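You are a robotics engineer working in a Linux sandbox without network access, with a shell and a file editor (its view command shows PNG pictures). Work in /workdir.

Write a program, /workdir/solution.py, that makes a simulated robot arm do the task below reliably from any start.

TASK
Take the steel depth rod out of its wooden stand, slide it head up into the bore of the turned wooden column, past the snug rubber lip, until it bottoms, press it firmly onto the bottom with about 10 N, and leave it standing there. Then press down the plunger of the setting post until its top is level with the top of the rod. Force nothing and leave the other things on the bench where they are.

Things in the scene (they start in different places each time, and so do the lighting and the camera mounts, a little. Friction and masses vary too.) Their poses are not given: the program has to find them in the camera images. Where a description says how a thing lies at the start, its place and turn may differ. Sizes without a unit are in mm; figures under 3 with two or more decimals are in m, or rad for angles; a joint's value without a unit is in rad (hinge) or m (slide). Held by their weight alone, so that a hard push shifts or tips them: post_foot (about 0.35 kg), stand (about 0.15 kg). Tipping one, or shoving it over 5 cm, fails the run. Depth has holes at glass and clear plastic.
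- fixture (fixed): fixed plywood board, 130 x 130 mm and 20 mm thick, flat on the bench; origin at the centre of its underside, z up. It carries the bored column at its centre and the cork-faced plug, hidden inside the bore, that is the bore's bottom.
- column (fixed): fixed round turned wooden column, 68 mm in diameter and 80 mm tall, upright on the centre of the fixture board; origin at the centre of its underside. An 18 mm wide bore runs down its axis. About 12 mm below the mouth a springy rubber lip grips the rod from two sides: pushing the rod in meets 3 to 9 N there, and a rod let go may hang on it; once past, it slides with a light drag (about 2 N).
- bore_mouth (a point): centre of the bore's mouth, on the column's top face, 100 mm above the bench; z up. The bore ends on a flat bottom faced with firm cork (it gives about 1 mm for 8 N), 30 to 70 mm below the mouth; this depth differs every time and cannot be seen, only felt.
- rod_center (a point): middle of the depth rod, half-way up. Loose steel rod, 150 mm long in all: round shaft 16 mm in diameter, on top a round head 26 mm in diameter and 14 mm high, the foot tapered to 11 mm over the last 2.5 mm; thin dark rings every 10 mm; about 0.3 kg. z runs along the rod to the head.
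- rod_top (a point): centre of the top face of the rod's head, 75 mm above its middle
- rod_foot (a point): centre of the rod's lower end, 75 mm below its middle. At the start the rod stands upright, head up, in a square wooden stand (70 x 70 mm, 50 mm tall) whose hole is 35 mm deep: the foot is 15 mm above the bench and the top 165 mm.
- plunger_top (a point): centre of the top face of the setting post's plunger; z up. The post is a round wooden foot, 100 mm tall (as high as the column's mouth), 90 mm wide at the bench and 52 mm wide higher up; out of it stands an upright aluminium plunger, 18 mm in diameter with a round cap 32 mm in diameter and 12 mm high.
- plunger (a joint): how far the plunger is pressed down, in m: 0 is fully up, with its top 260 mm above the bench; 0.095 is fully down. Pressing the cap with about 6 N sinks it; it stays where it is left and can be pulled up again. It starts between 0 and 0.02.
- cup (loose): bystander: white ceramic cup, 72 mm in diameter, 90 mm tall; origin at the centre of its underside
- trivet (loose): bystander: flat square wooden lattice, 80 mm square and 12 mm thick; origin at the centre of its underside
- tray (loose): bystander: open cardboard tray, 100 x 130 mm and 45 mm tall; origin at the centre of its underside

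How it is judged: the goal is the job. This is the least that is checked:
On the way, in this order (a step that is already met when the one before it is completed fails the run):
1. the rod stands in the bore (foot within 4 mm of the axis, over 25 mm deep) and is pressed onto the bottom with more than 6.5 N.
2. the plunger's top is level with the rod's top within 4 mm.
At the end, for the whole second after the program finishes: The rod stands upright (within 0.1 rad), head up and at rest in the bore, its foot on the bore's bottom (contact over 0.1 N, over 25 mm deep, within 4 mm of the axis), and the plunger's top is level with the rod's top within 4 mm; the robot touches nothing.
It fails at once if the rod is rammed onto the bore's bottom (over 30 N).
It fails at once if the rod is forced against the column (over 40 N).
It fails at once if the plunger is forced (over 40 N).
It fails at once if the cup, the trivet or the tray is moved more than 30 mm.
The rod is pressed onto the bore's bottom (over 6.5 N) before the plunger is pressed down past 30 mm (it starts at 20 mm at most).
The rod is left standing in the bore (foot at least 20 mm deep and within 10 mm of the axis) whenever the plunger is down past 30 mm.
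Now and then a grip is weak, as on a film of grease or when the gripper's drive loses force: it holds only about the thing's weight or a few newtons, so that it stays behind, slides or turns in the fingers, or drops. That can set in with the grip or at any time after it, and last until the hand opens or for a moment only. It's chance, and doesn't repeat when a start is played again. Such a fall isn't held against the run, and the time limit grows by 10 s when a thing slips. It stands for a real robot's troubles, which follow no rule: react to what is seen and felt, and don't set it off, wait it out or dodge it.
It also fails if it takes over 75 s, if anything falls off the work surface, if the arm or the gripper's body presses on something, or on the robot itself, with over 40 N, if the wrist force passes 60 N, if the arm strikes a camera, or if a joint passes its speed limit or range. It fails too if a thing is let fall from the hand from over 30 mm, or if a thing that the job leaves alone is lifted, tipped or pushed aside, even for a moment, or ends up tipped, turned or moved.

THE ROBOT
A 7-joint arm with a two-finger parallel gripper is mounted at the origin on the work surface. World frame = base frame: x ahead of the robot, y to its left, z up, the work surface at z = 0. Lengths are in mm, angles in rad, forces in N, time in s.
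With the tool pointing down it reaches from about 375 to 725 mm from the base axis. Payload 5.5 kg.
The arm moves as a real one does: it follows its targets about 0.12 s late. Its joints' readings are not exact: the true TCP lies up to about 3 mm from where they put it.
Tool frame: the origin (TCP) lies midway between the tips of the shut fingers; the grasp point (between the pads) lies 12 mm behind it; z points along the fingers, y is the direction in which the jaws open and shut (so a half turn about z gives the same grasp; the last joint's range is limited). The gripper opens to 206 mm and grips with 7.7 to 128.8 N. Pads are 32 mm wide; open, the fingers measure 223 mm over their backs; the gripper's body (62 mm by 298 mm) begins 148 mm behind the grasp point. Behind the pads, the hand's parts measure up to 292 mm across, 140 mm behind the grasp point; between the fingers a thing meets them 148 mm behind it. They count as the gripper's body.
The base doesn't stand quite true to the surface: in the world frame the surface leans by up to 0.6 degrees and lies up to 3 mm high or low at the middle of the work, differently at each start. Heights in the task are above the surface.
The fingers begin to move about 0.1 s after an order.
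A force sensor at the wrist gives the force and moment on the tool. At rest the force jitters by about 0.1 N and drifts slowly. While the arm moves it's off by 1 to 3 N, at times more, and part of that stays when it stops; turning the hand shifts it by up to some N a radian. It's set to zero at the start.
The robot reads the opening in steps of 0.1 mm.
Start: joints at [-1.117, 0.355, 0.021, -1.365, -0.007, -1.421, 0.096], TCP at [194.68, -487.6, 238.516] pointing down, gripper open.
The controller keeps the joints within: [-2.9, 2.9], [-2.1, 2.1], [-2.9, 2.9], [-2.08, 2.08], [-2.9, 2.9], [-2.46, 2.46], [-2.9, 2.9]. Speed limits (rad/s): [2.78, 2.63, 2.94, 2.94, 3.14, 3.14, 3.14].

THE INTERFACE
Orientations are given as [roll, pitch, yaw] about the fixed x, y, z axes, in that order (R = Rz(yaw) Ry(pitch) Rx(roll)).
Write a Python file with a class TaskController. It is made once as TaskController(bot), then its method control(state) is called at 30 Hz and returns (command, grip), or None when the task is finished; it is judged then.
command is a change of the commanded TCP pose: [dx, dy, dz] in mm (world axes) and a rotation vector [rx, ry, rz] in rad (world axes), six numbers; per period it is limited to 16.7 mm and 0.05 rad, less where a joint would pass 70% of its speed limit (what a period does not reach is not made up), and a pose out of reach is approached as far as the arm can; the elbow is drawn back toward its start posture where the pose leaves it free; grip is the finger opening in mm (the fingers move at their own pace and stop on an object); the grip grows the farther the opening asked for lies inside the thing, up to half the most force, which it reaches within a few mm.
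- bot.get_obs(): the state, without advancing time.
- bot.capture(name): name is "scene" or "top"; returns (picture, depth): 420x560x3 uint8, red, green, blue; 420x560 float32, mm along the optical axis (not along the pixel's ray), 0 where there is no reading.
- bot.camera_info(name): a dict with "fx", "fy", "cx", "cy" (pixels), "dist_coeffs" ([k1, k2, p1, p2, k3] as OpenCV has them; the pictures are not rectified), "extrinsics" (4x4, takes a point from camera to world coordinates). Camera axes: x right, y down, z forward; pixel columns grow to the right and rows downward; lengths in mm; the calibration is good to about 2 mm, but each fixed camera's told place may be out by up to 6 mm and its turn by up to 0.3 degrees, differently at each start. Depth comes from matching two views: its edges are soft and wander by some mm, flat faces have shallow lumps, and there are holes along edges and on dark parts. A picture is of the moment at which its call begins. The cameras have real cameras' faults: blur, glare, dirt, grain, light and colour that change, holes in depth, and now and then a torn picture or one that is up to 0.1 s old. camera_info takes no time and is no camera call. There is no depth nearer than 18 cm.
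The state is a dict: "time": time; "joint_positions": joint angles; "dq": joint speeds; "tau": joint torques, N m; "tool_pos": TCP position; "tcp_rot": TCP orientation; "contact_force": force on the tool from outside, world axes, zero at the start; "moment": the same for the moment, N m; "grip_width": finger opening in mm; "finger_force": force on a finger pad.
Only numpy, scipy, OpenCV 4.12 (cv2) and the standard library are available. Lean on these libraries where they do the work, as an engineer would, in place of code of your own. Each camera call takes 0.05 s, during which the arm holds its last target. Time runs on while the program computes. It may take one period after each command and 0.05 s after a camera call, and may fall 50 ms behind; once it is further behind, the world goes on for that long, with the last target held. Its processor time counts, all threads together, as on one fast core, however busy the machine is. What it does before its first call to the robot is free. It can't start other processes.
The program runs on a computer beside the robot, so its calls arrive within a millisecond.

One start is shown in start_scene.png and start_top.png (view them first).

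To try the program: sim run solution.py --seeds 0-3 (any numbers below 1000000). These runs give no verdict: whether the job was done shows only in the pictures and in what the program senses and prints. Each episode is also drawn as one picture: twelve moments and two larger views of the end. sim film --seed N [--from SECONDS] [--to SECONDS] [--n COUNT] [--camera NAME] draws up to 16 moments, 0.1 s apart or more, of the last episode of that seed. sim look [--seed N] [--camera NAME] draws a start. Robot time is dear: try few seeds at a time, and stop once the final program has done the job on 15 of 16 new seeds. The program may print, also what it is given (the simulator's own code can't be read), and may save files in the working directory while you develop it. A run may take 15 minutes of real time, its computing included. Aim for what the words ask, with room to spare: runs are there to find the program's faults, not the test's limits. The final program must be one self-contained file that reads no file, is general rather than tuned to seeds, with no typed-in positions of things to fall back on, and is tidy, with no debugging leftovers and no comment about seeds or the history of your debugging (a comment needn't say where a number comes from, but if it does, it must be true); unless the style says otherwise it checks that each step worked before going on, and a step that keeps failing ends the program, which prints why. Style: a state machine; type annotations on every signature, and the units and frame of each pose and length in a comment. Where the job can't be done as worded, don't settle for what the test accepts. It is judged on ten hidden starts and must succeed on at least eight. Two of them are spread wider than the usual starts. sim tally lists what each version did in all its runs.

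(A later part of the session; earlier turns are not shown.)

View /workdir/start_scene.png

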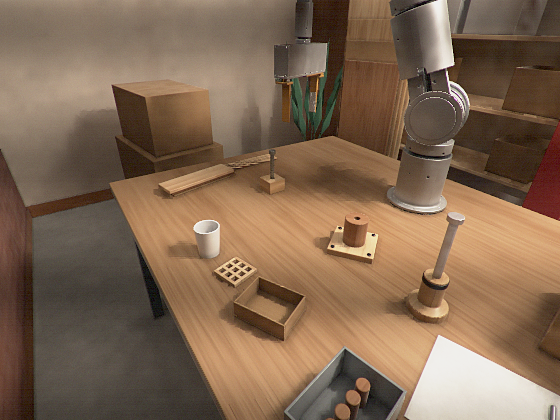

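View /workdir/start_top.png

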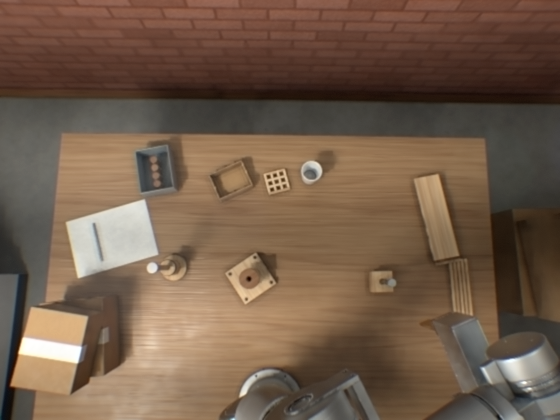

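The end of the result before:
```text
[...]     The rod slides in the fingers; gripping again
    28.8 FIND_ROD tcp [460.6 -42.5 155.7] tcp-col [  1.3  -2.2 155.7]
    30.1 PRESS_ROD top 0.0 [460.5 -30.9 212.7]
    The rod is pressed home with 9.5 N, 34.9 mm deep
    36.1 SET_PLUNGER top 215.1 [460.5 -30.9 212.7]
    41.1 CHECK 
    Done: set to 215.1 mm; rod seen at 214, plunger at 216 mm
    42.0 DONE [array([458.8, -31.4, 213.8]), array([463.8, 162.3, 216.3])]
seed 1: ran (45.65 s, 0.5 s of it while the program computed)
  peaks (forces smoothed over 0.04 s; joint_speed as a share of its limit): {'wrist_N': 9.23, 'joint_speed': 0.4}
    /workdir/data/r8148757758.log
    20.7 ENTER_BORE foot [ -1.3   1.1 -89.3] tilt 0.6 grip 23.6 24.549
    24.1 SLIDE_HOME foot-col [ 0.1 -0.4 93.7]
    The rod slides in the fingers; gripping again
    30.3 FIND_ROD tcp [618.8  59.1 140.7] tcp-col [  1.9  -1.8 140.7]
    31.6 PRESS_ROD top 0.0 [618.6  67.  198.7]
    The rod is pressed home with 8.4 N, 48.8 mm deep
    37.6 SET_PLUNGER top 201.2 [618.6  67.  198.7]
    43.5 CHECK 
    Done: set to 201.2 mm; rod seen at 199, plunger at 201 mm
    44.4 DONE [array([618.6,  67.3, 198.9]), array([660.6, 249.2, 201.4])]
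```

```bash
cd /workdir; sim run solution.py --seeds 1000-1007 | grep -v drawn | sed 's/(forces smoothed.*limit)//'
```

```text
seed 1000: ran (45.04 s, 0.56 s of it while the program computed)
  peaks : {'wrist_N': 9.77, 'joint_speed': 0.39}
  printed:
    The rod is pressed home with 9.9 N, 48.9 mm deep
    Done: set to 201.1 mm; rod seen at 200, plunger at 202 mm
seed 1001: ran (46.31 s, 0.42 s of it while the program computed)
  peaks : {'wrist_N': 8.19, 'joint_speed': 0.4}
  printed:
    The rod is pressed home with 8.3 N, 64.6 mm deep
    Done: set to 185.4 mm; rod seen at 183, plunger at 181 mm
seed 1002: ran (40.53 s, 0.58 s of it while the program computed)
  peaks : {'wrist_N': 10.0, 'joint_speed': 0.53}
  printed:
    The rod is pressed home with 8.3 N, 37.1 mm deep
    Done: set to 212.9 mm; rod seen at 212, plunger at 211 mm
seed 1003: ran (39.31 s, 0.53 s of it while the program computed)
  peaks : {'wrist_N': 16.27, 'joint_speed': 0.56}
  printed:
    The rod is pressed home with 8.7 N, 32.1 mm deep
    Done: set to 217.9 mm; rod seen at 212, plunger at 213 mm
seed 1004: ran (44.17 s, 0.42 s of it while the program computed)
  peaks : {'wrist_N': 10.65, 'joint_speed': 0.4}
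  printed:
    The rod is pressed home with 8.6 N, 59.6 mm deep
    Done: set to 190.4 mm; rod seen at 187, plunger at 190 mm
seed 1005: ran (45.84 s, 0.42 s of it while the program computed)
  peaks : {'wrist_N': 11.67, 'joint_speed': 0.48}
  printed:
    The grip is weak; gripping again
    The rod is pressed home with 8.5 N, 42.1 mm deep
    Done: set to 207.9 mm; rod seen at 206, plunger at 206 mm
seed 1006: ran (42.14 s, 0.49 s of it while the program computed)
  peaks : {'wrist_N': 11.68, 'joint_speed': 0.41}
  printed:
    The rod is pressed home with 8.4 N, 43.7 mm deep
    Done: set to 206.3 mm; rod seen at 201, plunger at 205 mm
seed 1007: ran (46.19 s, 0.47 s of it while the program computed)
  peaks : {'wrist_N': 12.82, 'joint_speed': 0.4}
  printed:
    The rod is pressed home with 8.4 N, 56.3 mm deep
    Done: set to 193.7 mm; rod seen at 190, plunger at 194 mm
8 run
```

```bash
cd /workdir && sim run solution.py --seeds 1008-1015 2>&1 | grep -v drawn
```

```bash
cd /workdir && wc solution.py && cat solution.py | head -c 29000
```

```text
seed 1008: ran (44.17 s, 0.42 s of it while the program computed)
  peaks (forces smoothed over 0.04 s; joint_speed as a share of its limit): {'wrist_N': 8.58, 'joint_speed': 0.51}
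  printed:
    The rod is pressed home with 8.4 N, 60.0 mm deep
    Done: set to 190.0 mm; rod seen at 189, plunger at 188 mm
seed 1009: ran (45.37 s, 0.28 s of it while the program computed)
  peaks (forces smoothed over 0.04 s; joint_speed as a share of its limit): {'wrist_N': 10.79, 'joint_speed': 0.51}
  printed:
    The rod is pressed home with 8.3 N, 69.6 mm deep
    Done: set to 180.4 mm; rod seen at 176, plunger at 178 mm
seed 1010: ran (44.7 s, 0.38 s of it while the program computed)
  peaks (forces smoothed over 0.04 s; joint_speed as a share of its limit): {'wrist_N': 9.98, 'joint_speed': 0.44}
  printed:
    The rod is pressed home with 9.2 N, 67.7 mm deep
    Done: set to 182.3 mm; rod seen at 181, plunger at 182 mm
seed 1011: ran (40.25 s, 0.6 s of it while the program computed)
  peaks (forces smoothed over 0.04 s; joint_speed as a share of its limit): {'wrist_N': 9.39, 'joint_speed': 0.4}
  printed:
    The rod is pressed home with 8.4 N, 31.1 mm deep
    Done: set to 218.9 mm; rod seen at 218, plunger at 220 mm
seed 1012: ran (40.22 s, 0.4 s of it while the program computed)
  peaks (forces smoothed over 0.04 s; joint_speed as a share of its limit): {'wrist_N': 10.88, 'joint_speed': 0.4}
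  printed:
    The rod is pressed home with 8.6 N, 31.1 mm deep
    Done: set to 218.9 mm; rod seen at 218, plunger at 217 mm
seed 1013: ran (41.98 s, 0.37 s of it while the program computed)
  peaks (forces smoothed over 0.04 s; joint_speed as a share of its limit): {'wrist_N': 9.49, 'joint_speed': 0.4}
  printed:
    The rod is pressed home with 8.4 N, 40.2 mm deep
    Done: set to 209.8 mm; rod seen at 208, plunger at 210 mm
seed 1014: ran (42.93 s, 0.41 s of it while the program computed)
  peaks (forces smoothed over 0.04 s; joint_speed as a share of its limit): {'wrist_N': 8.63, 'joint_speed': 0.51}
  printed:
    The rod is pressed home with 8.4 N, 47.5 mm deep
    Done: set to 202.5 mm; rod seen at 201, plunger at 200 mm
seed 1015: ran (44.52 s, 0.5 s of it while the program computed)
  peaks (forces smoothed over 0.04 s; joint_speed as a share of its limit): {'wrist_N': 12.82, 'joint_speed': 0.53}
  printed:
    The rod is pressed home with 8.4 N, 58.2 mm deep
    Stopped in CHECK: the camera does not bear out that the two tops are level
8 run
```

```text
 1084  6730 52703 solution.py
"""Stand the depth rod in the column's bore, then set the post's plunger level with it.

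The cameras find the things; touching the fixed column then ties the cameras to the arm.

Units: mm, rad, N, s. Frames:
  base   the robot's own frame, in which its state and commands are given
  bench  the base frame levelled to the work surface: z is the height above that surface
  tool   origin at the TCP, z along the fingers, y along the jaws' travel
Every position and orientation is in the bench frame unless its comment says otherwise.
"""
from __future__ import annotations

from collections import Counter, deque
from dataclasses import dataclass
from enum import Enum, auto
from typing import Any, Callable, Generator, Iterable

import cv2
import numpy as np
from scipy import ndimage, optimize
from scipy.spatial import KDTree
from scipy.spatial.transform import Rotation

Array = np.ndarray
Motion = Generator[None, None, Any]  # yields once per control period

PERIOD = 1 / 30  # s
UP = np.array([0.0, 0.0, 1.0])

# The things (mm; heights above the bench).
MOUTH_Z = 100.0
COLUMN_RADIUS = 34.0
BORE_RADIUS = 9.0
BORE_DEPTH_MIN, BORE_DEPTH_MAX = 30.0, 70.0  # below the mouth
ROD_LENGTH = 150.0
SHAFT_RADIUS = 8.0
HEAD_RADIUS = 13.0
FOOT_RADIUS = 5.5
STAND_Z = 50.0
STAND_HALF_WIDTH = 35.0
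ROD_TOP_IN_STAND_Z = 165.0
PLUNGER_UP_Z = 260.0
CORK_RECOVERY = 0.7  # by how much the rod comes back up after the press
ROD_WEIGHT = 2.9  # N
LIP_FORCE_MAX = 9.0  # N

# The robot (mm).
SHOULDER_Z = 333.0
WRIST_TO_TCP = 469.0
WRIST_REACH = 790.0  # shoulder to wrist, leaving the elbow a little bent
PAD_HALF_WIDTH = 16.0
HAND_HALF_LENGTH = 149.0  # of the gripper's body, along the jaws' travel

# The plan.
TRAVEL_Z = PLUNGER_UP_Z + 20.0  # mm, TCP height that clears everything
GRIP_DEPTH = 60.0  # mm from the rod's top down to the TCP
GRIP_OPENING = 24.0  # mm asked for on the head: a moderate grip
PIVOT_FORCE = 4.0  # N per pad: light enough for the head to turn between them
RELEASE_OPENING = 44.0  # mm
PRESS_FORCE = 9.0  # N on the rod's top; its weight less the lip's drag adds about 1 N
SLIDE_LENGTH = 6.0  # mm of travel under load that shows the fingers to be sliding
MAX_VISITS = 6  # a state entered more often than this keeps failing


class Failure(Exception):
    """The job cannot go on; the message says why."""


# ---------------------------------------------------------------- geometry


def at(xy: Array, z: float) -> Array:
    """The point at height z (mm) over xy (mm)."""
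    return np.array([xy[0], xy[1], z], float)


def heading(angle: float) -> Array:
    """The horizontal unit vector at the angle (rad) from the x axis."""
    return np.array([np.cos(angle), np.sin(angle), 0.0])


def bearing(vector: Array) -> float:
    """The angle (rad) of a vector about z."""
    return float(np.arctan2(vector[1], vector[0]))


def fold(angle: float) -> float:
    """The angle (rad) brought within a quarter turn of zero by half turns."""
    return (angle + np.pi / 2) % np.pi - np.pi / 2


def pointing_down(yaw: float) -> Rotation:
    """Tool orientation with the fingers down and tool x at the yaw (rad)."""
    return Rotation.from_euler("xyz", [np.pi, 0.0, yaw])


def levelling(slope: Array) -> Rotation:
    """The turn that levels a plane of slope (dz/dx, dz/dy)."""
    return Rotation.align_vectors([UP], [[-slope[0], -slope[1], 1.0]])[0]


def ring(radius: float, z: float, count: int = 8) -> Array:
    """Points (mm) on a circle about the z axis."""
    return np.array([radius * heading(a) + z * UP for a in np.arange(count) * 2 * np.pi / count])


def on_axis(heights: Iterable[float]) -> Array:
    """Points (mm) on the z axis."""
    return np.outer(list(heights), UP)


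def grid(centre: Array, reach: float, step: float) -> Array:
    """Points (mm) on a horizontal square grid about the centre."""
    ticks = np.arange(-reach, reach + step / 2, step)
    return centre + np.stack(np.meshgrid(ticks, ticks, [0.0]), -1).reshape(-1, 3)


# ---------------------------------------------------------------- vision


def sample(picture: Array, pixels: Array) -> Array:
    """The picture's values at a two-dimensional array of pixels (column, row)."""
    return cv2.remap(picture, pixels.astype(np.float32), None, cv2.INTER_CUBIC)


@dataclass(frozen=True)
class Shape:
    """Probe points (mm, from the centre of its underside) by which depth tells a thing."""

    top: tuple[float, float]  # mm, heights between which its top is seen
    solid: Array  # points on or just inside it
    empty: Array  # points in the air around it


POST = Shape(
    (225, 275),
    np.vstack([on_axis(range(120, 245, 20)), ring(7, 245, 4), ring(36, 22), ring(18, 98, 4)]),
    np.vstack([ring(45, 150), ring(45, 230), on_axis([300, 320])]))
ROD_IN_STAND = Shape(
    (140, 180),
    np.vstack([on_axis(range(70, 165, 15)), ring(5, 163, 4), ring(24, STAND_Z)]),
    np.vstack([ring(40, 100), ring(40, 160), on_axis([200, 215, 230])]))
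COLUMN = Shape(
    (88, 115),
    np.vstack([ring(16, MOUTH_Z), ring(25, MOUTH_Z), ring(54, 20)]),
    np.vstack([ring(58, 90), on_axis([140, 160, 180])]))


class Camera:
    """A fixed camera: its pose and its latest picture."""

    def __init__(self, bot: Any, name: str) -> None:
        self.bot, self.name = bot, name
        info = bot.camera_info(name)
        self.matrix = np.array([[info["fx"], 0, info["cx"]], [0, info["fy"], info["cy"]], [0, 0, 1]])
        self.distortion = np.asarray(info["dist_coeffs"], float)
        pose = np.asarray(info["extrinsics"], float)
        self.axes, self.eye = pose[:3, :3], pose[:3, 3]  # mm, base frame until levelled
        self.shoot(5)
        self.first_colour, self.first_depth = self.colour, self.depth
        rows, columns = np.indices(self.depth.shape, dtype=np.float32)
        pixels = np.dstack([columns, rows]).reshape(-1, 1, 2)
        rays = cv2.undistortPoints(pixels, self.matrix, self.distortion).reshape(-1, 2)
        self.rays = np.c_[rays, np.ones(len(rays))]  # camera frame, z = 1
        self.slope = self._level()

    def shoot(self, count: int = 3) -> None:
        """Take the median of several pictures, which drops grain and torn or stale ones."""
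        pictures, depths = zip(*(self.bot.capture(self.name) for _ in range(count)))
        self.colour = np.median(pictures, axis=0).astype(np.float32)
        depth = np.ma.median(np.ma.masked_equal(depths, 0), axis=0)
        self.depth = depth.filled(np.nan)  # mm along the optical axis

    def _level(self) -> Array:
        """Move into the bench frame by the surface seen; return that surface's slope."""
        points = self.cloud()
        points = points[abs(points[:, 2]) < 30][::3]
        terms = np.c_[points[:, :2], np.ones(len(points))]
        keep = np.ones(len(points), bool)
        for _ in range(6):
            plane = np.linalg.lstsq(terms[keep], points[keep, 2], rcond=None)[0]
            misfit = points[:, 2] - terms @ plane
            keep = abs(misfit) < 2.5 * misfit[keep].std()
        turn = levelling(plane[:2]).as_matrix()
        self.axes, self.eye = turn @ self.axes, turn @ (self.eye - plane[2] * UP)
        return plane[:2]

    def cloud(self) -> Array:
        """The points seen (mm) in the arm's working area."""
        points = (self.rays * self.depth.reshape(-1, 1)) @ self.axes.T + self.eye
        reach = np.hypot(points[:, 0], points[:, 1])
        return points[(points[:, 0] > 150) & (reach > 300) & (reach < 800)]

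    def project(self, points: Array) -> tuple[Array, Array]:
        """Pixels (column, row) and depths (mm) of points."""
        local = (points - self.eye) @ self.axes
        pixels = cv2.projectPoints(
            local.reshape(-1, 3), np.zeros(3), np.zeros(3), self.matrix, self.distortion)[0]
        return pixels.reshape(*points.shape[:-1], 2), local[..., 2]

    def gap(self, points: Array) -> Array:
        """How far behind each point the surface seen lies (mm); NaN where there is no depth."""
        pixels, depth = self.project(points)
        rows_columns = [pixels[..., 1], pixels[..., 0]]
        return ndimage.map_coordinates(self.depth, rows_columns, order=0, cval=np.nan) - depth

    def depth_fit(self, shape: Shape, places: Array) -> Array:
        """How well the depth bears out the shape at each place (mm); 1 at best."""
        solid, empty = self.gap(places[:, None] + shape.solid), self.gap(places[:, None] + shape.empty)
        return (abs(solid) < 18).mean(1) - (solid > 25).mean(1) - 2 * (abs(empty) < 15).mean(1)

    def contrast(self, points: Array, normals: Array) -> Array:
        """Edge strength at points (mm; candidates x samples) across the samples' normals."""
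        pixels = self.project(points)[0]
        middle = points.mean(0)
        across = self.project(middle + normals)[0] - self.project(middle)[0]
        across *= 0.8 / np.linalg.norm(across, axis=-1, keepdims=True)
        step = sample(self.colour, pixels + across) - sample(self.colour, pixels - across)
        return np.sqrt(np.linalg.norm(step, axis=-1))

    def new_steel(self) -> Array:
        """A picture, 0 to 1, of where wood has given way to something bluer and nearer since the start."""
        ratio = np.log((self.colour + 20) / (self.first_colour + 20))
        bluer = ratio[..., 2] - ratio[..., 0]
        bluer -= cv2.blur(bluer, (61, 61))  # the light's own change
        nearer = np.nan_to_num(self.first_depth - self.depth)
        return (0.6 * np.clip(bluer / 0.4, 0, 1) + 0.4 * np.clip(nearer / 25, 0, 1)).astype(np.float32)

    def sideways(self, place: Array) -> Array:
        """The horizontal unit vector across the line of sight to the place (mm)."""
        return heading(bearing(place - self.eye) + np.pi / 2)

    def top_of(self, place: Array, radius: float, below: float) -> Array | None:
        """The top (mm) of what stands within the radius of the place, under a ceiling (mm)."""
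        points = self.cloud()
        points = points[(np.linalg.norm((points - place)[:, :2], axis=1) < radius) & (points[:, 2] < below)]
        if len(points):  # stray points trail from every edge
            points = points[KDTree(points).query_ball_point(points, 10, return_length=True) >= 10]
        if len(points) < 11:
            return None
        height = np.median(np.sort(points[:, 2])[-11:])
        return at(np.median(points[points[:, 2] > height - 10], axis=0), height)


Outline = list[tuple[Array, Array]]  # edge points (mm, from a thing's place) and their normals


def circle(radius: float, z: float) -> Outline:
    """A horizontal round edge (mm)."""
    return [(ring(radius, z, 24), ring(1, 0, 24))]


def square(half_width: float, z: float, angle: float) -> Outline:
    """A horizontal square edge (mm), turned by the angle (rad)."""
    along = np.linspace(-0.8, 0.8, 8) * half_width
    return [(half_width * heading(a) + np.outer(along, heading(a + np.pi / 2)) + z * UP,
             np.tile(heading(a), (8, 1))) for a in angle + np.arange(4) * np.pi / 2]


def flanks(camera: Camera, place: Array, radius: float, low: float, high: float) -> Outline:
    """The sides of an upright cylinder between two heights (mm); none if seen from above."""
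    if np.linalg.norm((place - camera.eye)[:2]) < 0.5 * camera.eye[2]:
        return []
    axis, side = on_axis(np.linspace(low, high, 12)), camera.sideways(place)
    return [(axis + s * radius * side, np.tile(s * side, (12, 1))) for s in (1, -1)]


def column_outlines(camera: Camera, place: Array) -> list[Outline]:
    """The column's edges, as the camera sees them near the place (mm)."""
    top = circle(BORE_RADIUS, MOUTH_Z) + circle(COLUMN_RADIUS, MOUTH_Z)
    return [top + flanks(camera, place, COLUMN_RADIUS, 25, 95)]


def stand_outlines(camera: Camera, place: Array) -> list[Outline]:
    """The edges of the rod in its stand near the place (mm), for each turn of the stand."""
    rod = circle(HEAD_RADIUS, ROD_TOP_IN_STAND_Z) + flanks(camera, place, SHAFT_RADIUS, 60, 135)
    return [rod + square(STAND_HALF_WIDTH, STAND_Z, a) for a in np.radians(np.arange(0, 90, 4))]


def post_outlines(camera: Camera, place: Array) -> list[Outline]:
    """The post's edges near the place (mm), for each height of its cap."""
    foot = circle(45, 15) + circle(26, MOUTH_Z) + flanks(camera, place, 9, 115, 215)
    return [foot + circle(16, z) for z in range(240, 261, 4)]


def fit_edges(
    cameras: list[Camera], guess: Array, outlines: Callable[[Camera, Array], list[Outline]]
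) -> Array:
    """The place (mm) near the guess where one of a thing's outlines best lies on the pictures' edges."""

    def best(variant: tuple[Outline, ...], places: Array) -> tuple[float, Array]:
        scores = np.zeros(len(places))
        for camera, outline in zip(cameras, variant):
            points, normals = (np.vstack(part) for part in zip(*outline))
            scores += camera.contrast(places[:, None] + points, normals).mean(1)
        return scores.max(), places[scores.argmax()]

    variants = list(zip(*(outlines(camera, guess) for camera in cameras)))
    rough = [best(variant, grid(guess, 12, 2)) for variant in variants]
    choice = int(np.argmax([score for score, _ in rough]))
    return best(variants[choice], grid(rough[choice][1], 3, 0.4))[1]


def fit_depth(cameras: list[Camera], guess: Array, shape: Shape) -> Array:
    """The place (mm) near the guess where the shape best agrees with the depth."""
    places = grid(guess, 20, 2)
    scores = np.mean([camera.depth_fit(shape, places) for camera in cameras], axis=0)
    return np.average(places, axis=0, weights=np.maximum(scores - scores.max() + 0.15, 0))


def find(cameras: list[Camera], shape: Shape) -> Array | None:
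    """The rough place (mm) of the shape anywhere in the working area, if it is there."""
    points = np.vstack([camera.cloud() for camera in cameras])
    points = points[(points[:, 2] > shape.top[0]) & (points[:, 2] < shape.top[1])]
    places = np.unique(np.round(points * [1, 1, 0] / 8), axis=0) * 8
    if not len(places):
        return None
    scores = sum(camera.depth_fit(shape, places) for camera in cameras)
    return fit_depth(cameras, places[scores.argmax()], shape) if scores.max() > 0.6 else None


@dataclass(frozen=True)
class Sighting:
    """One look at the rod hanging from the hand; lengths in mm from the TCP."""

    side: Array  # tool frame (x, y): the unit vector along which the offsets are seen
    upper: float  # offset of the rod's axis at the TCP's level
    lower: float  # offset of its foot
    length: float  # drop to its foot


def sight_held_rod(camera: Camera, tcp: Array, turn: Rotation) -> Sighting | None:
    """Measure the rod below the TCP (mm) of a downward tool; None if it is not to be seen."""
    side = camera.sideways(tcp)
    points = camera.cloud() - tcp
    near = (abs(points @ side) < 60) & (abs(points @ np.cross(UP, side)) < 22)
    drops = np.sort(-points[near & (points[:, 2] < -10) & (points[:, 2] > MOUTH_Z + 8 - tcp[2]), 2])
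    if len(drops) < 30:
        return None
    length = float(np.median(drops[-6:]))

    # The axis is the line across a strip of offsets that has an edge on either side of it.
    ticks, share = np.arange(-60, 60.1, 0.5), np.linspace(0.2, 0.9, 20)
    strip = tcp + ticks[:, None, None] * side - np.outer(share, length * UP)
    normals = np.tile(side, (len(share), 1))
    edges = sum(camera.contrast(strip + s * SHAFT_RADIUS * side, normals) for s in (1, -1))
    ends = np.mgrid[80:len(ticks) - 80, :len(ticks)].reshape(2, -1).T  # indices into `ticks`
    lines = np.rint(ends @ [1 - share, share]).astype(int), np.arange(len(share))
    on_rod = (abs(camera.gap(strip)) < 35)[lines].mean(1)
    choice = (edges[lines].mean(1) * (1 + np.minimum(on_rod, 0.6))).argmax()
    if on_rod[choice] < 0.4:
        return None
    upper, lower = ticks[ends[choice]]

    # The foot is where the axis stops differing in colour from what lies beside it.
    drops = length + np.arange(-20, 20, 0.5)
    axis = tcp + np.outer(upper + (lower - upper) * drops / length, side) - np.outer(drops, UP)
    lanes = axis + np.array([-14, -3, 0, 3, 14])[:, None, None] * side
    tones = sample(camera.colour, camera.project(lanes)[0])
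    ridge = np.linalg.norm(tones[[0, 4]] - tones[1:4].mean(0), axis=-1).min(0)
    end = np.correlate(ridge, np.repeat([1, -1], 14), "valid").argmax() + 14
    sight = tcp - length * UP - camera.eye
    near_rim = FOOT_RADIUS * abs(sight[2]) / np.linalg.norm(sight[:2])  # seems to hang lower
    lower = upper + (lower - upper) * drops[end] / length
    length = drops[end] - near_rim
    side = turn.inv().apply(side)
    return Sighting(side[:2], upper, lower - side[2] * length, length)


def held_rod_pose(sightings: list[Sighting], gripped_at: float) -> tuple[Array, Array]:
    """The rod's foot (mm) and its direction from head to foot, both in the tool frame.

    Without a sighting it hangs straight, as gripped: `gripped_at` mm above its foot.
    """
    length = sightings[-1].length if sightings else gripped_at
    # Unknowns: the axis' (x, y) at the TCP's level and at the foot. Rows are weighted by 1/error.
    beyond = (ROD_LENGTH - 7 - length) / length
    head = np.kron([1 + beyond, -beyond], np.eye(2))
    rows = [head[0] / 4, head[1] / 0.7, *np.kron([0, 1], np.diag([1 / 30, 1 / 3]))]
    values = [0.0] * 4
    for look in sightings:
        rows += [np.kron([1, 0], look.side) / 1.5, np.kron([0, 1], look.side) / 0.5]
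        values += [look.upper / 1.5, look.lower / 0.5]
    upper, lower = np.linalg.lstsq(np.array(rows), values, rcond=None)[0].reshape(2, 2)
    direction = np.r_[lower - upper, length]
    return np.r_[lower, length], direction / np.linalg.norm(direction)


def find_bar(views: list[tuple[Camera, Array]]) -> tuple[Array, float] | None:
    """Middle (mm) and bearing (rad) of a rod-sized bar in the cameras' pictures of new steel."""
    cell = 4.0  # mm
    x, y = np.meshgrid(np.arange(200, 850, cell), np.arange(-650, 650, cell), indexing="ij")
    points = np.dstack([x, y, np.full_like(x, 12.0)])
    plan = sum(sample(steel, camera.project(points)[0]) for camera, steel in views)
    offsets = np.moveaxis(np.mgrid[-21:22, -21:22], 0, -1) * cell
    angles = np.radians(np.arange(0, 180, 5))
    scores = []
    for angle in angles:
        inside = abs(offsets @ heading(angle)[:2]) < ROD_LENGTH / 2
        across = abs(offsets @ heading(angle + np.pi / 2)[:2])
        bar, beside = inside & (across < 8), inside & (abs(across - 26) < 6)
        scores.append(cv2.filter2D(plan, -1, bar / bar.sum() - beside / beside.sum()))
    turn, row, column = np.unravel_index(np.argmax(scores), np.shape(scores))
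    return (points[row, column], angles[turn]) if np.max(scores) > 0.45 else None


def find_lying_rod(cameras: list[Camera]) -> list[tuple[Array, Array]]:
    """The centres (mm) of a fallen rod's foot and top face, both ways round, the likelier first."""
    views = [(camera, camera.new_steel()) for camera in cameras]
    bar = find_bar(views)
    if bar is None:
        return []
    middle, angle = bar
    # Probes on the rod (weight above 0) and just off it: mm from the foot, mm off the axis, weight.
    probes = [(s, r, 1) for s in np.linspace(4, 130, 7) for r in (-4, 4)]
    probes += [(s, r, -1) for s in np.linspace(4, 126, 7) for r in (-12, 12)]
    probes += [(s, r, 2) for s in (139, 146) for r in (-10, 0, 10)] + [(143, r, -2) for r in (-18, 18)]
    probes += [(156, r, -3) for r in (-7, 0, 7)] + [(-6, 0, -1)]
    station, radius, weight = np.array(probes).T[..., None]
    spine = np.flatnonzero((weight > 0) & (radius > 0))  # one probe at each station on the rod

    def ends(guess: Array, along: Array) -> tuple[Array, Array]:
        """Foot and top (mm) from a shift along the bar and each end's sideways shift and height."""
        shift, foot_side, top_side, foot_z, top_z = guess[..., None]
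        centre, left = at(middle, 0) + shift * along, np.cross(UP, along)
        half = np.sqrt(ROD_LENGTH**2 - (top_z - foot_z) ** 2) / 2 * along
        return centre - half + foot_side * left + foot_z * UP, centre + half + top_side * left + top_z * UP

    def misfit(guesses: Array, along: Array) -> Array:
        """The lower, the better each guess (mm) agrees with the pictures."""
        foot, top = ends(guesses, along)
        axis = foot[:, None] + (top - foot)[:, None] * station / ROD_LENGTH
        strength = 0.0
        for camera, steel in views:
            side = np.cross(along, middle - camera.eye)
            side /= np.linalg.norm(side)
            points = axis + radius * side
            gap = np.nan_to_num(camera.gap(points), nan=20)
            in_view = gap > -35
            strength += ((sample(steel, camera.project(points)[0]) - 0.4) * in_view) @ weight[:, 0]
            strength += 0.8 * np.exp(-(((gap[:, spine] + 5) / 9) ** 2)).sum(1)  # depth on its skin
        return 0.08 * (foot[:, 2] + top[:, 2]) - strength  # flat on the bench is likeliest

    bounds = [(-30, 30), (-16, 16), (-16, 16), (SHAFT_RADIUS, 55), (HEAD_RADIUS, 60)]
    fits = [(optimize.differential_evolution(
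        misfit, bounds, args=(along,), popsize=16, maxiter=50, tol=0, seed=0, polish=False,
        vectorized=True, updating="deferred"), along) for along in (heading(angle), -heading(angle))]
    return [ends(fit.x, along) for fit, along in sorted(fits, key=lambda pair: pair[0].fun)]


# ---------------------------------------------------------------- arm


class Arm:
    """The arm's goal and readings in the bench frame, and its basic motions."""

    def __init__(self, state: dict[str, Any]) -> None:
        self.to_base = Rotation.identity()  # turn from the bench frame to the base frame
        self.origin = np.zeros(3)  # mm, the bench frame's origin in the base frame
        self.forces: deque[Array] = deque(maxlen=6)  # N, the latest wrist forces
        self.pad_forces: deque[float] = deque(maxlen=4)  # N
        self.read(state)
        self.opening = self.width  # mm, the opening asked for
        self.adopt_reading()

    def read(self, state: dict[str, Any]) -> None:
        """Take in the robot's state."""
        self.state = state
        self.width = float(state["grip_width"])  # mm
        self.pad_force = float(state["finger_force"])  # N
        self.pad_forces.append(self.pad_force)
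        self.forces.append(np.asarray(state["contact_force"], float))

    @property
    def tcp(self) -> Array:
        """The TCP's measured position (mm)."""
        return self.to_base.inv().apply(self.state["tool_pos"] - self.origin)

    @property
    def turn(self) -> Rotation:
        """The tool's measured orientation."""
        return self.to_base.inv() * Rotation.from_euler("xyz", self.state["tcp_rot"])

    def force(self, samples: int = 2) -> Array:
        """The wrist force (N) averaged over the latest samples."""
        return np.mean(list(self.forces)[-samples:], axis=0)

    def adopt_reading(self) -> None:
        """Take the measured pose as the goal and as the pose last sent; for an arm at rest."""
        self.goal, self.goal_turn = self.tcp, self.turn  # mm
        self.sent = np.array(self.state["tool_pos"], float)  # mm, base frame
        self.sent_turn = self.to_base * self.turn  # base frame

    def place_bench(self, to_base: Rotation, origin: Array) -> None:
        """Redefine the bench frame (origin in mm, base frame) without moving the arm."""
        change = to_base.inv() * self.to_base
        self.goal = change.apply(self.goal) + to_base.inv().apply(self.origin - origin)
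        self.goal_turn = change * self.goal_turn
        self.to_base, self.origin = to_base, origin

    def lean(self) -> Rotation:
        """The outward lean of the tool that keeps the goal within the arm's reach."""
        wrist = self.goal - self.goal_turn.apply(UP) * WRIST_TO_TCP
        room = np.sqrt(max(WRIST_REACH**2 - (wrist[2] - SHOULDER_Z) ** 2, 0.0))
        excess = max(np.hypot(*wrist[:2]) - room, 0.0)
        return Rotation.from_rotvec(heading(bearing(wrist) - np.pi / 2) * excess / WRIST_TO_TCP)

    def command(self) -> tuple[Array, float]:
        """The step (mm and rad, base frame) to the goal, and the opening (mm)."""
        target = self.to_base.apply(self.goal) + self.origin
        target_turn = self.to_base * self.lean() * self.goal_turn
        step = np.r_[target - self.sent, (target_turn * self.sent_turn.inv()).as_rotvec()]
        self.sent, self.sent_turn = target, target_turn
        return step, self.opening

    def wait(self, seconds: float) -> Motion:
        """Hold the goal."""
        for _ in range(round(seconds / PERIOD)):
            yield

    def glide(self, goal: Array, turn: Rotation | None = None, speed: float = 400.0) -> Motion:
        """Move smoothly through free space to the goal (mm) at up to the speed (mm/s)."""
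        start, start_turn = self.goal, self.goal_turn
        swing = np.zeros(3) if turn is None else (turn * start_turn.inv()).as_rotvec()
        distance = np.linalg.norm(goal - start)
        seconds = max(1.5 * distance / speed, np.sqrt(distance / 250), 1.1 * np.linalg.norm(swing))
        for time in np.linspace(0, 1, int(seconds / PERIOD) + 2)[1:]:
            share = time * time * (3 - 2 * time)
            self.goal = start + share * (goal - start)
            self.goal_turn = Rotation.from_rotvec(share * swing) * start_turn
            yield
            if time * seconds > 0.25 and np.linalg.norm(self.force()) > 22:
                self.goal = self.tcp
                yield
                raise Failure("the hand met something in its way")

    def settle(self) -> Motion:
        """Let the arm arrive, and make up motion that its speed limits have cut short."""
        for _ in range(3):
            yield from self.wait(0.3)
            skew = (self.lean() * self.goal_turn * self.turn.inv()).magnitude()
            if np.linalg.norm(self.goal - self.tcp) < 6 and skew < 0.04:
                return
            goal, turn = self.goal, self.goal_turn
            yield from self.wait(0.3)
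            self.adopt_reading()
            yield from self.glide(goal, turn)
        raise Failure(f"the arm cannot reach {self.goal.round()}")

    def travel(self, goal: Array, turn: Rotation, height: float = TRAVEL_Z) -> Motion:
        """Rise to the height (mm), cross over the goal (mm) and settle there at that height."""
        yield from self.glide(at(self.goal, max(height, self.goal[2])))
        yield from self.glide(at(goal, height), turn)
        yield from self.settle()

    def set_opening(self, opening: float) -> Motion:
        """Open or close the empty fingers to the opening (mm)."""
        self.opening = opening
        for _ in range(round(1.5 / PERIOD)):
            if abs(self.width - opening) < 3:
                return
            yield
        raise Failure("the fingers are blocked")

    def close_to(self, opening: float, settle: float = 0.3) -> Motion:
        """Close the fingers gently, asking for the opening (mm), then wait the settling time (s)."""
        while self.opening > opening:
            self.opening = max(self.opening - 35 * PERIOD, opening)
            yield
        yield from self.wait(settle)

    def trim_grip(self, force: float) -> None:
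        """Nudge the opening toward the one that gives the pad force (N)."""
        self.opening += 0.15 * (self.pad_force - force) * PERIOD

    def approach(self, height: float, speed: float) -> Motion:
        """Sink to the height (mm), arriving at the speed (mm/s): joints that stop stick.

        Ends early on meeting something.
        """
        pace, calm = 0.0, self.force(4)
        while self.goal[2] > height:
            if (self.force(1) - calm)[2] > 7:
                self.goal = at(self.goal, self.tcp[2])
                return
            pace = min(pace + 800 * PERIOD, 250, speed + 4.5 * max(self.goal[2] - height - 1, 0))
            self.goal = self.goal - pace * PERIOD * UP
            yield

    def touch_down(self, floor: float, speed: float) -> Generator[None, None, float | None]:
        """Sink at the speed (mm/s) until the fingertips touch; return that height (mm)."""
        calm = self.force(4)
        while self.goal[2] > floor:
            if self.pad_force > 0.4 or self.force(1)[2] - calm[2] > 4:
                self.goal = at(self.goal, self.tcp[2])
                return float(self.tcp[2])
            self.goal = self.goal - speed * PERIOD * UP
            yield
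        return None


# ---------------------------------------------------------------- the job


class State(Enum):
    SURVEY = auto()
    FEEL_COLUMN = auto()
    GRIP_ROD = auto()
    CARRY_ROD = auto()
    ENTER_BORE = auto()
    SLIDE_HOME = auto()
    FIND_ROD = auto()
    GRIP_AT_LIP = auto()
    PICK_UP_ROD = auto()
    PRESS_ROD = auto()
    SET_PLUNGER = auto()
    CHECK = auto()
    DONE = auto()


class Felt(Enum):
    """How a push on the held rod ended."""

    FREE = auto()  # it
```

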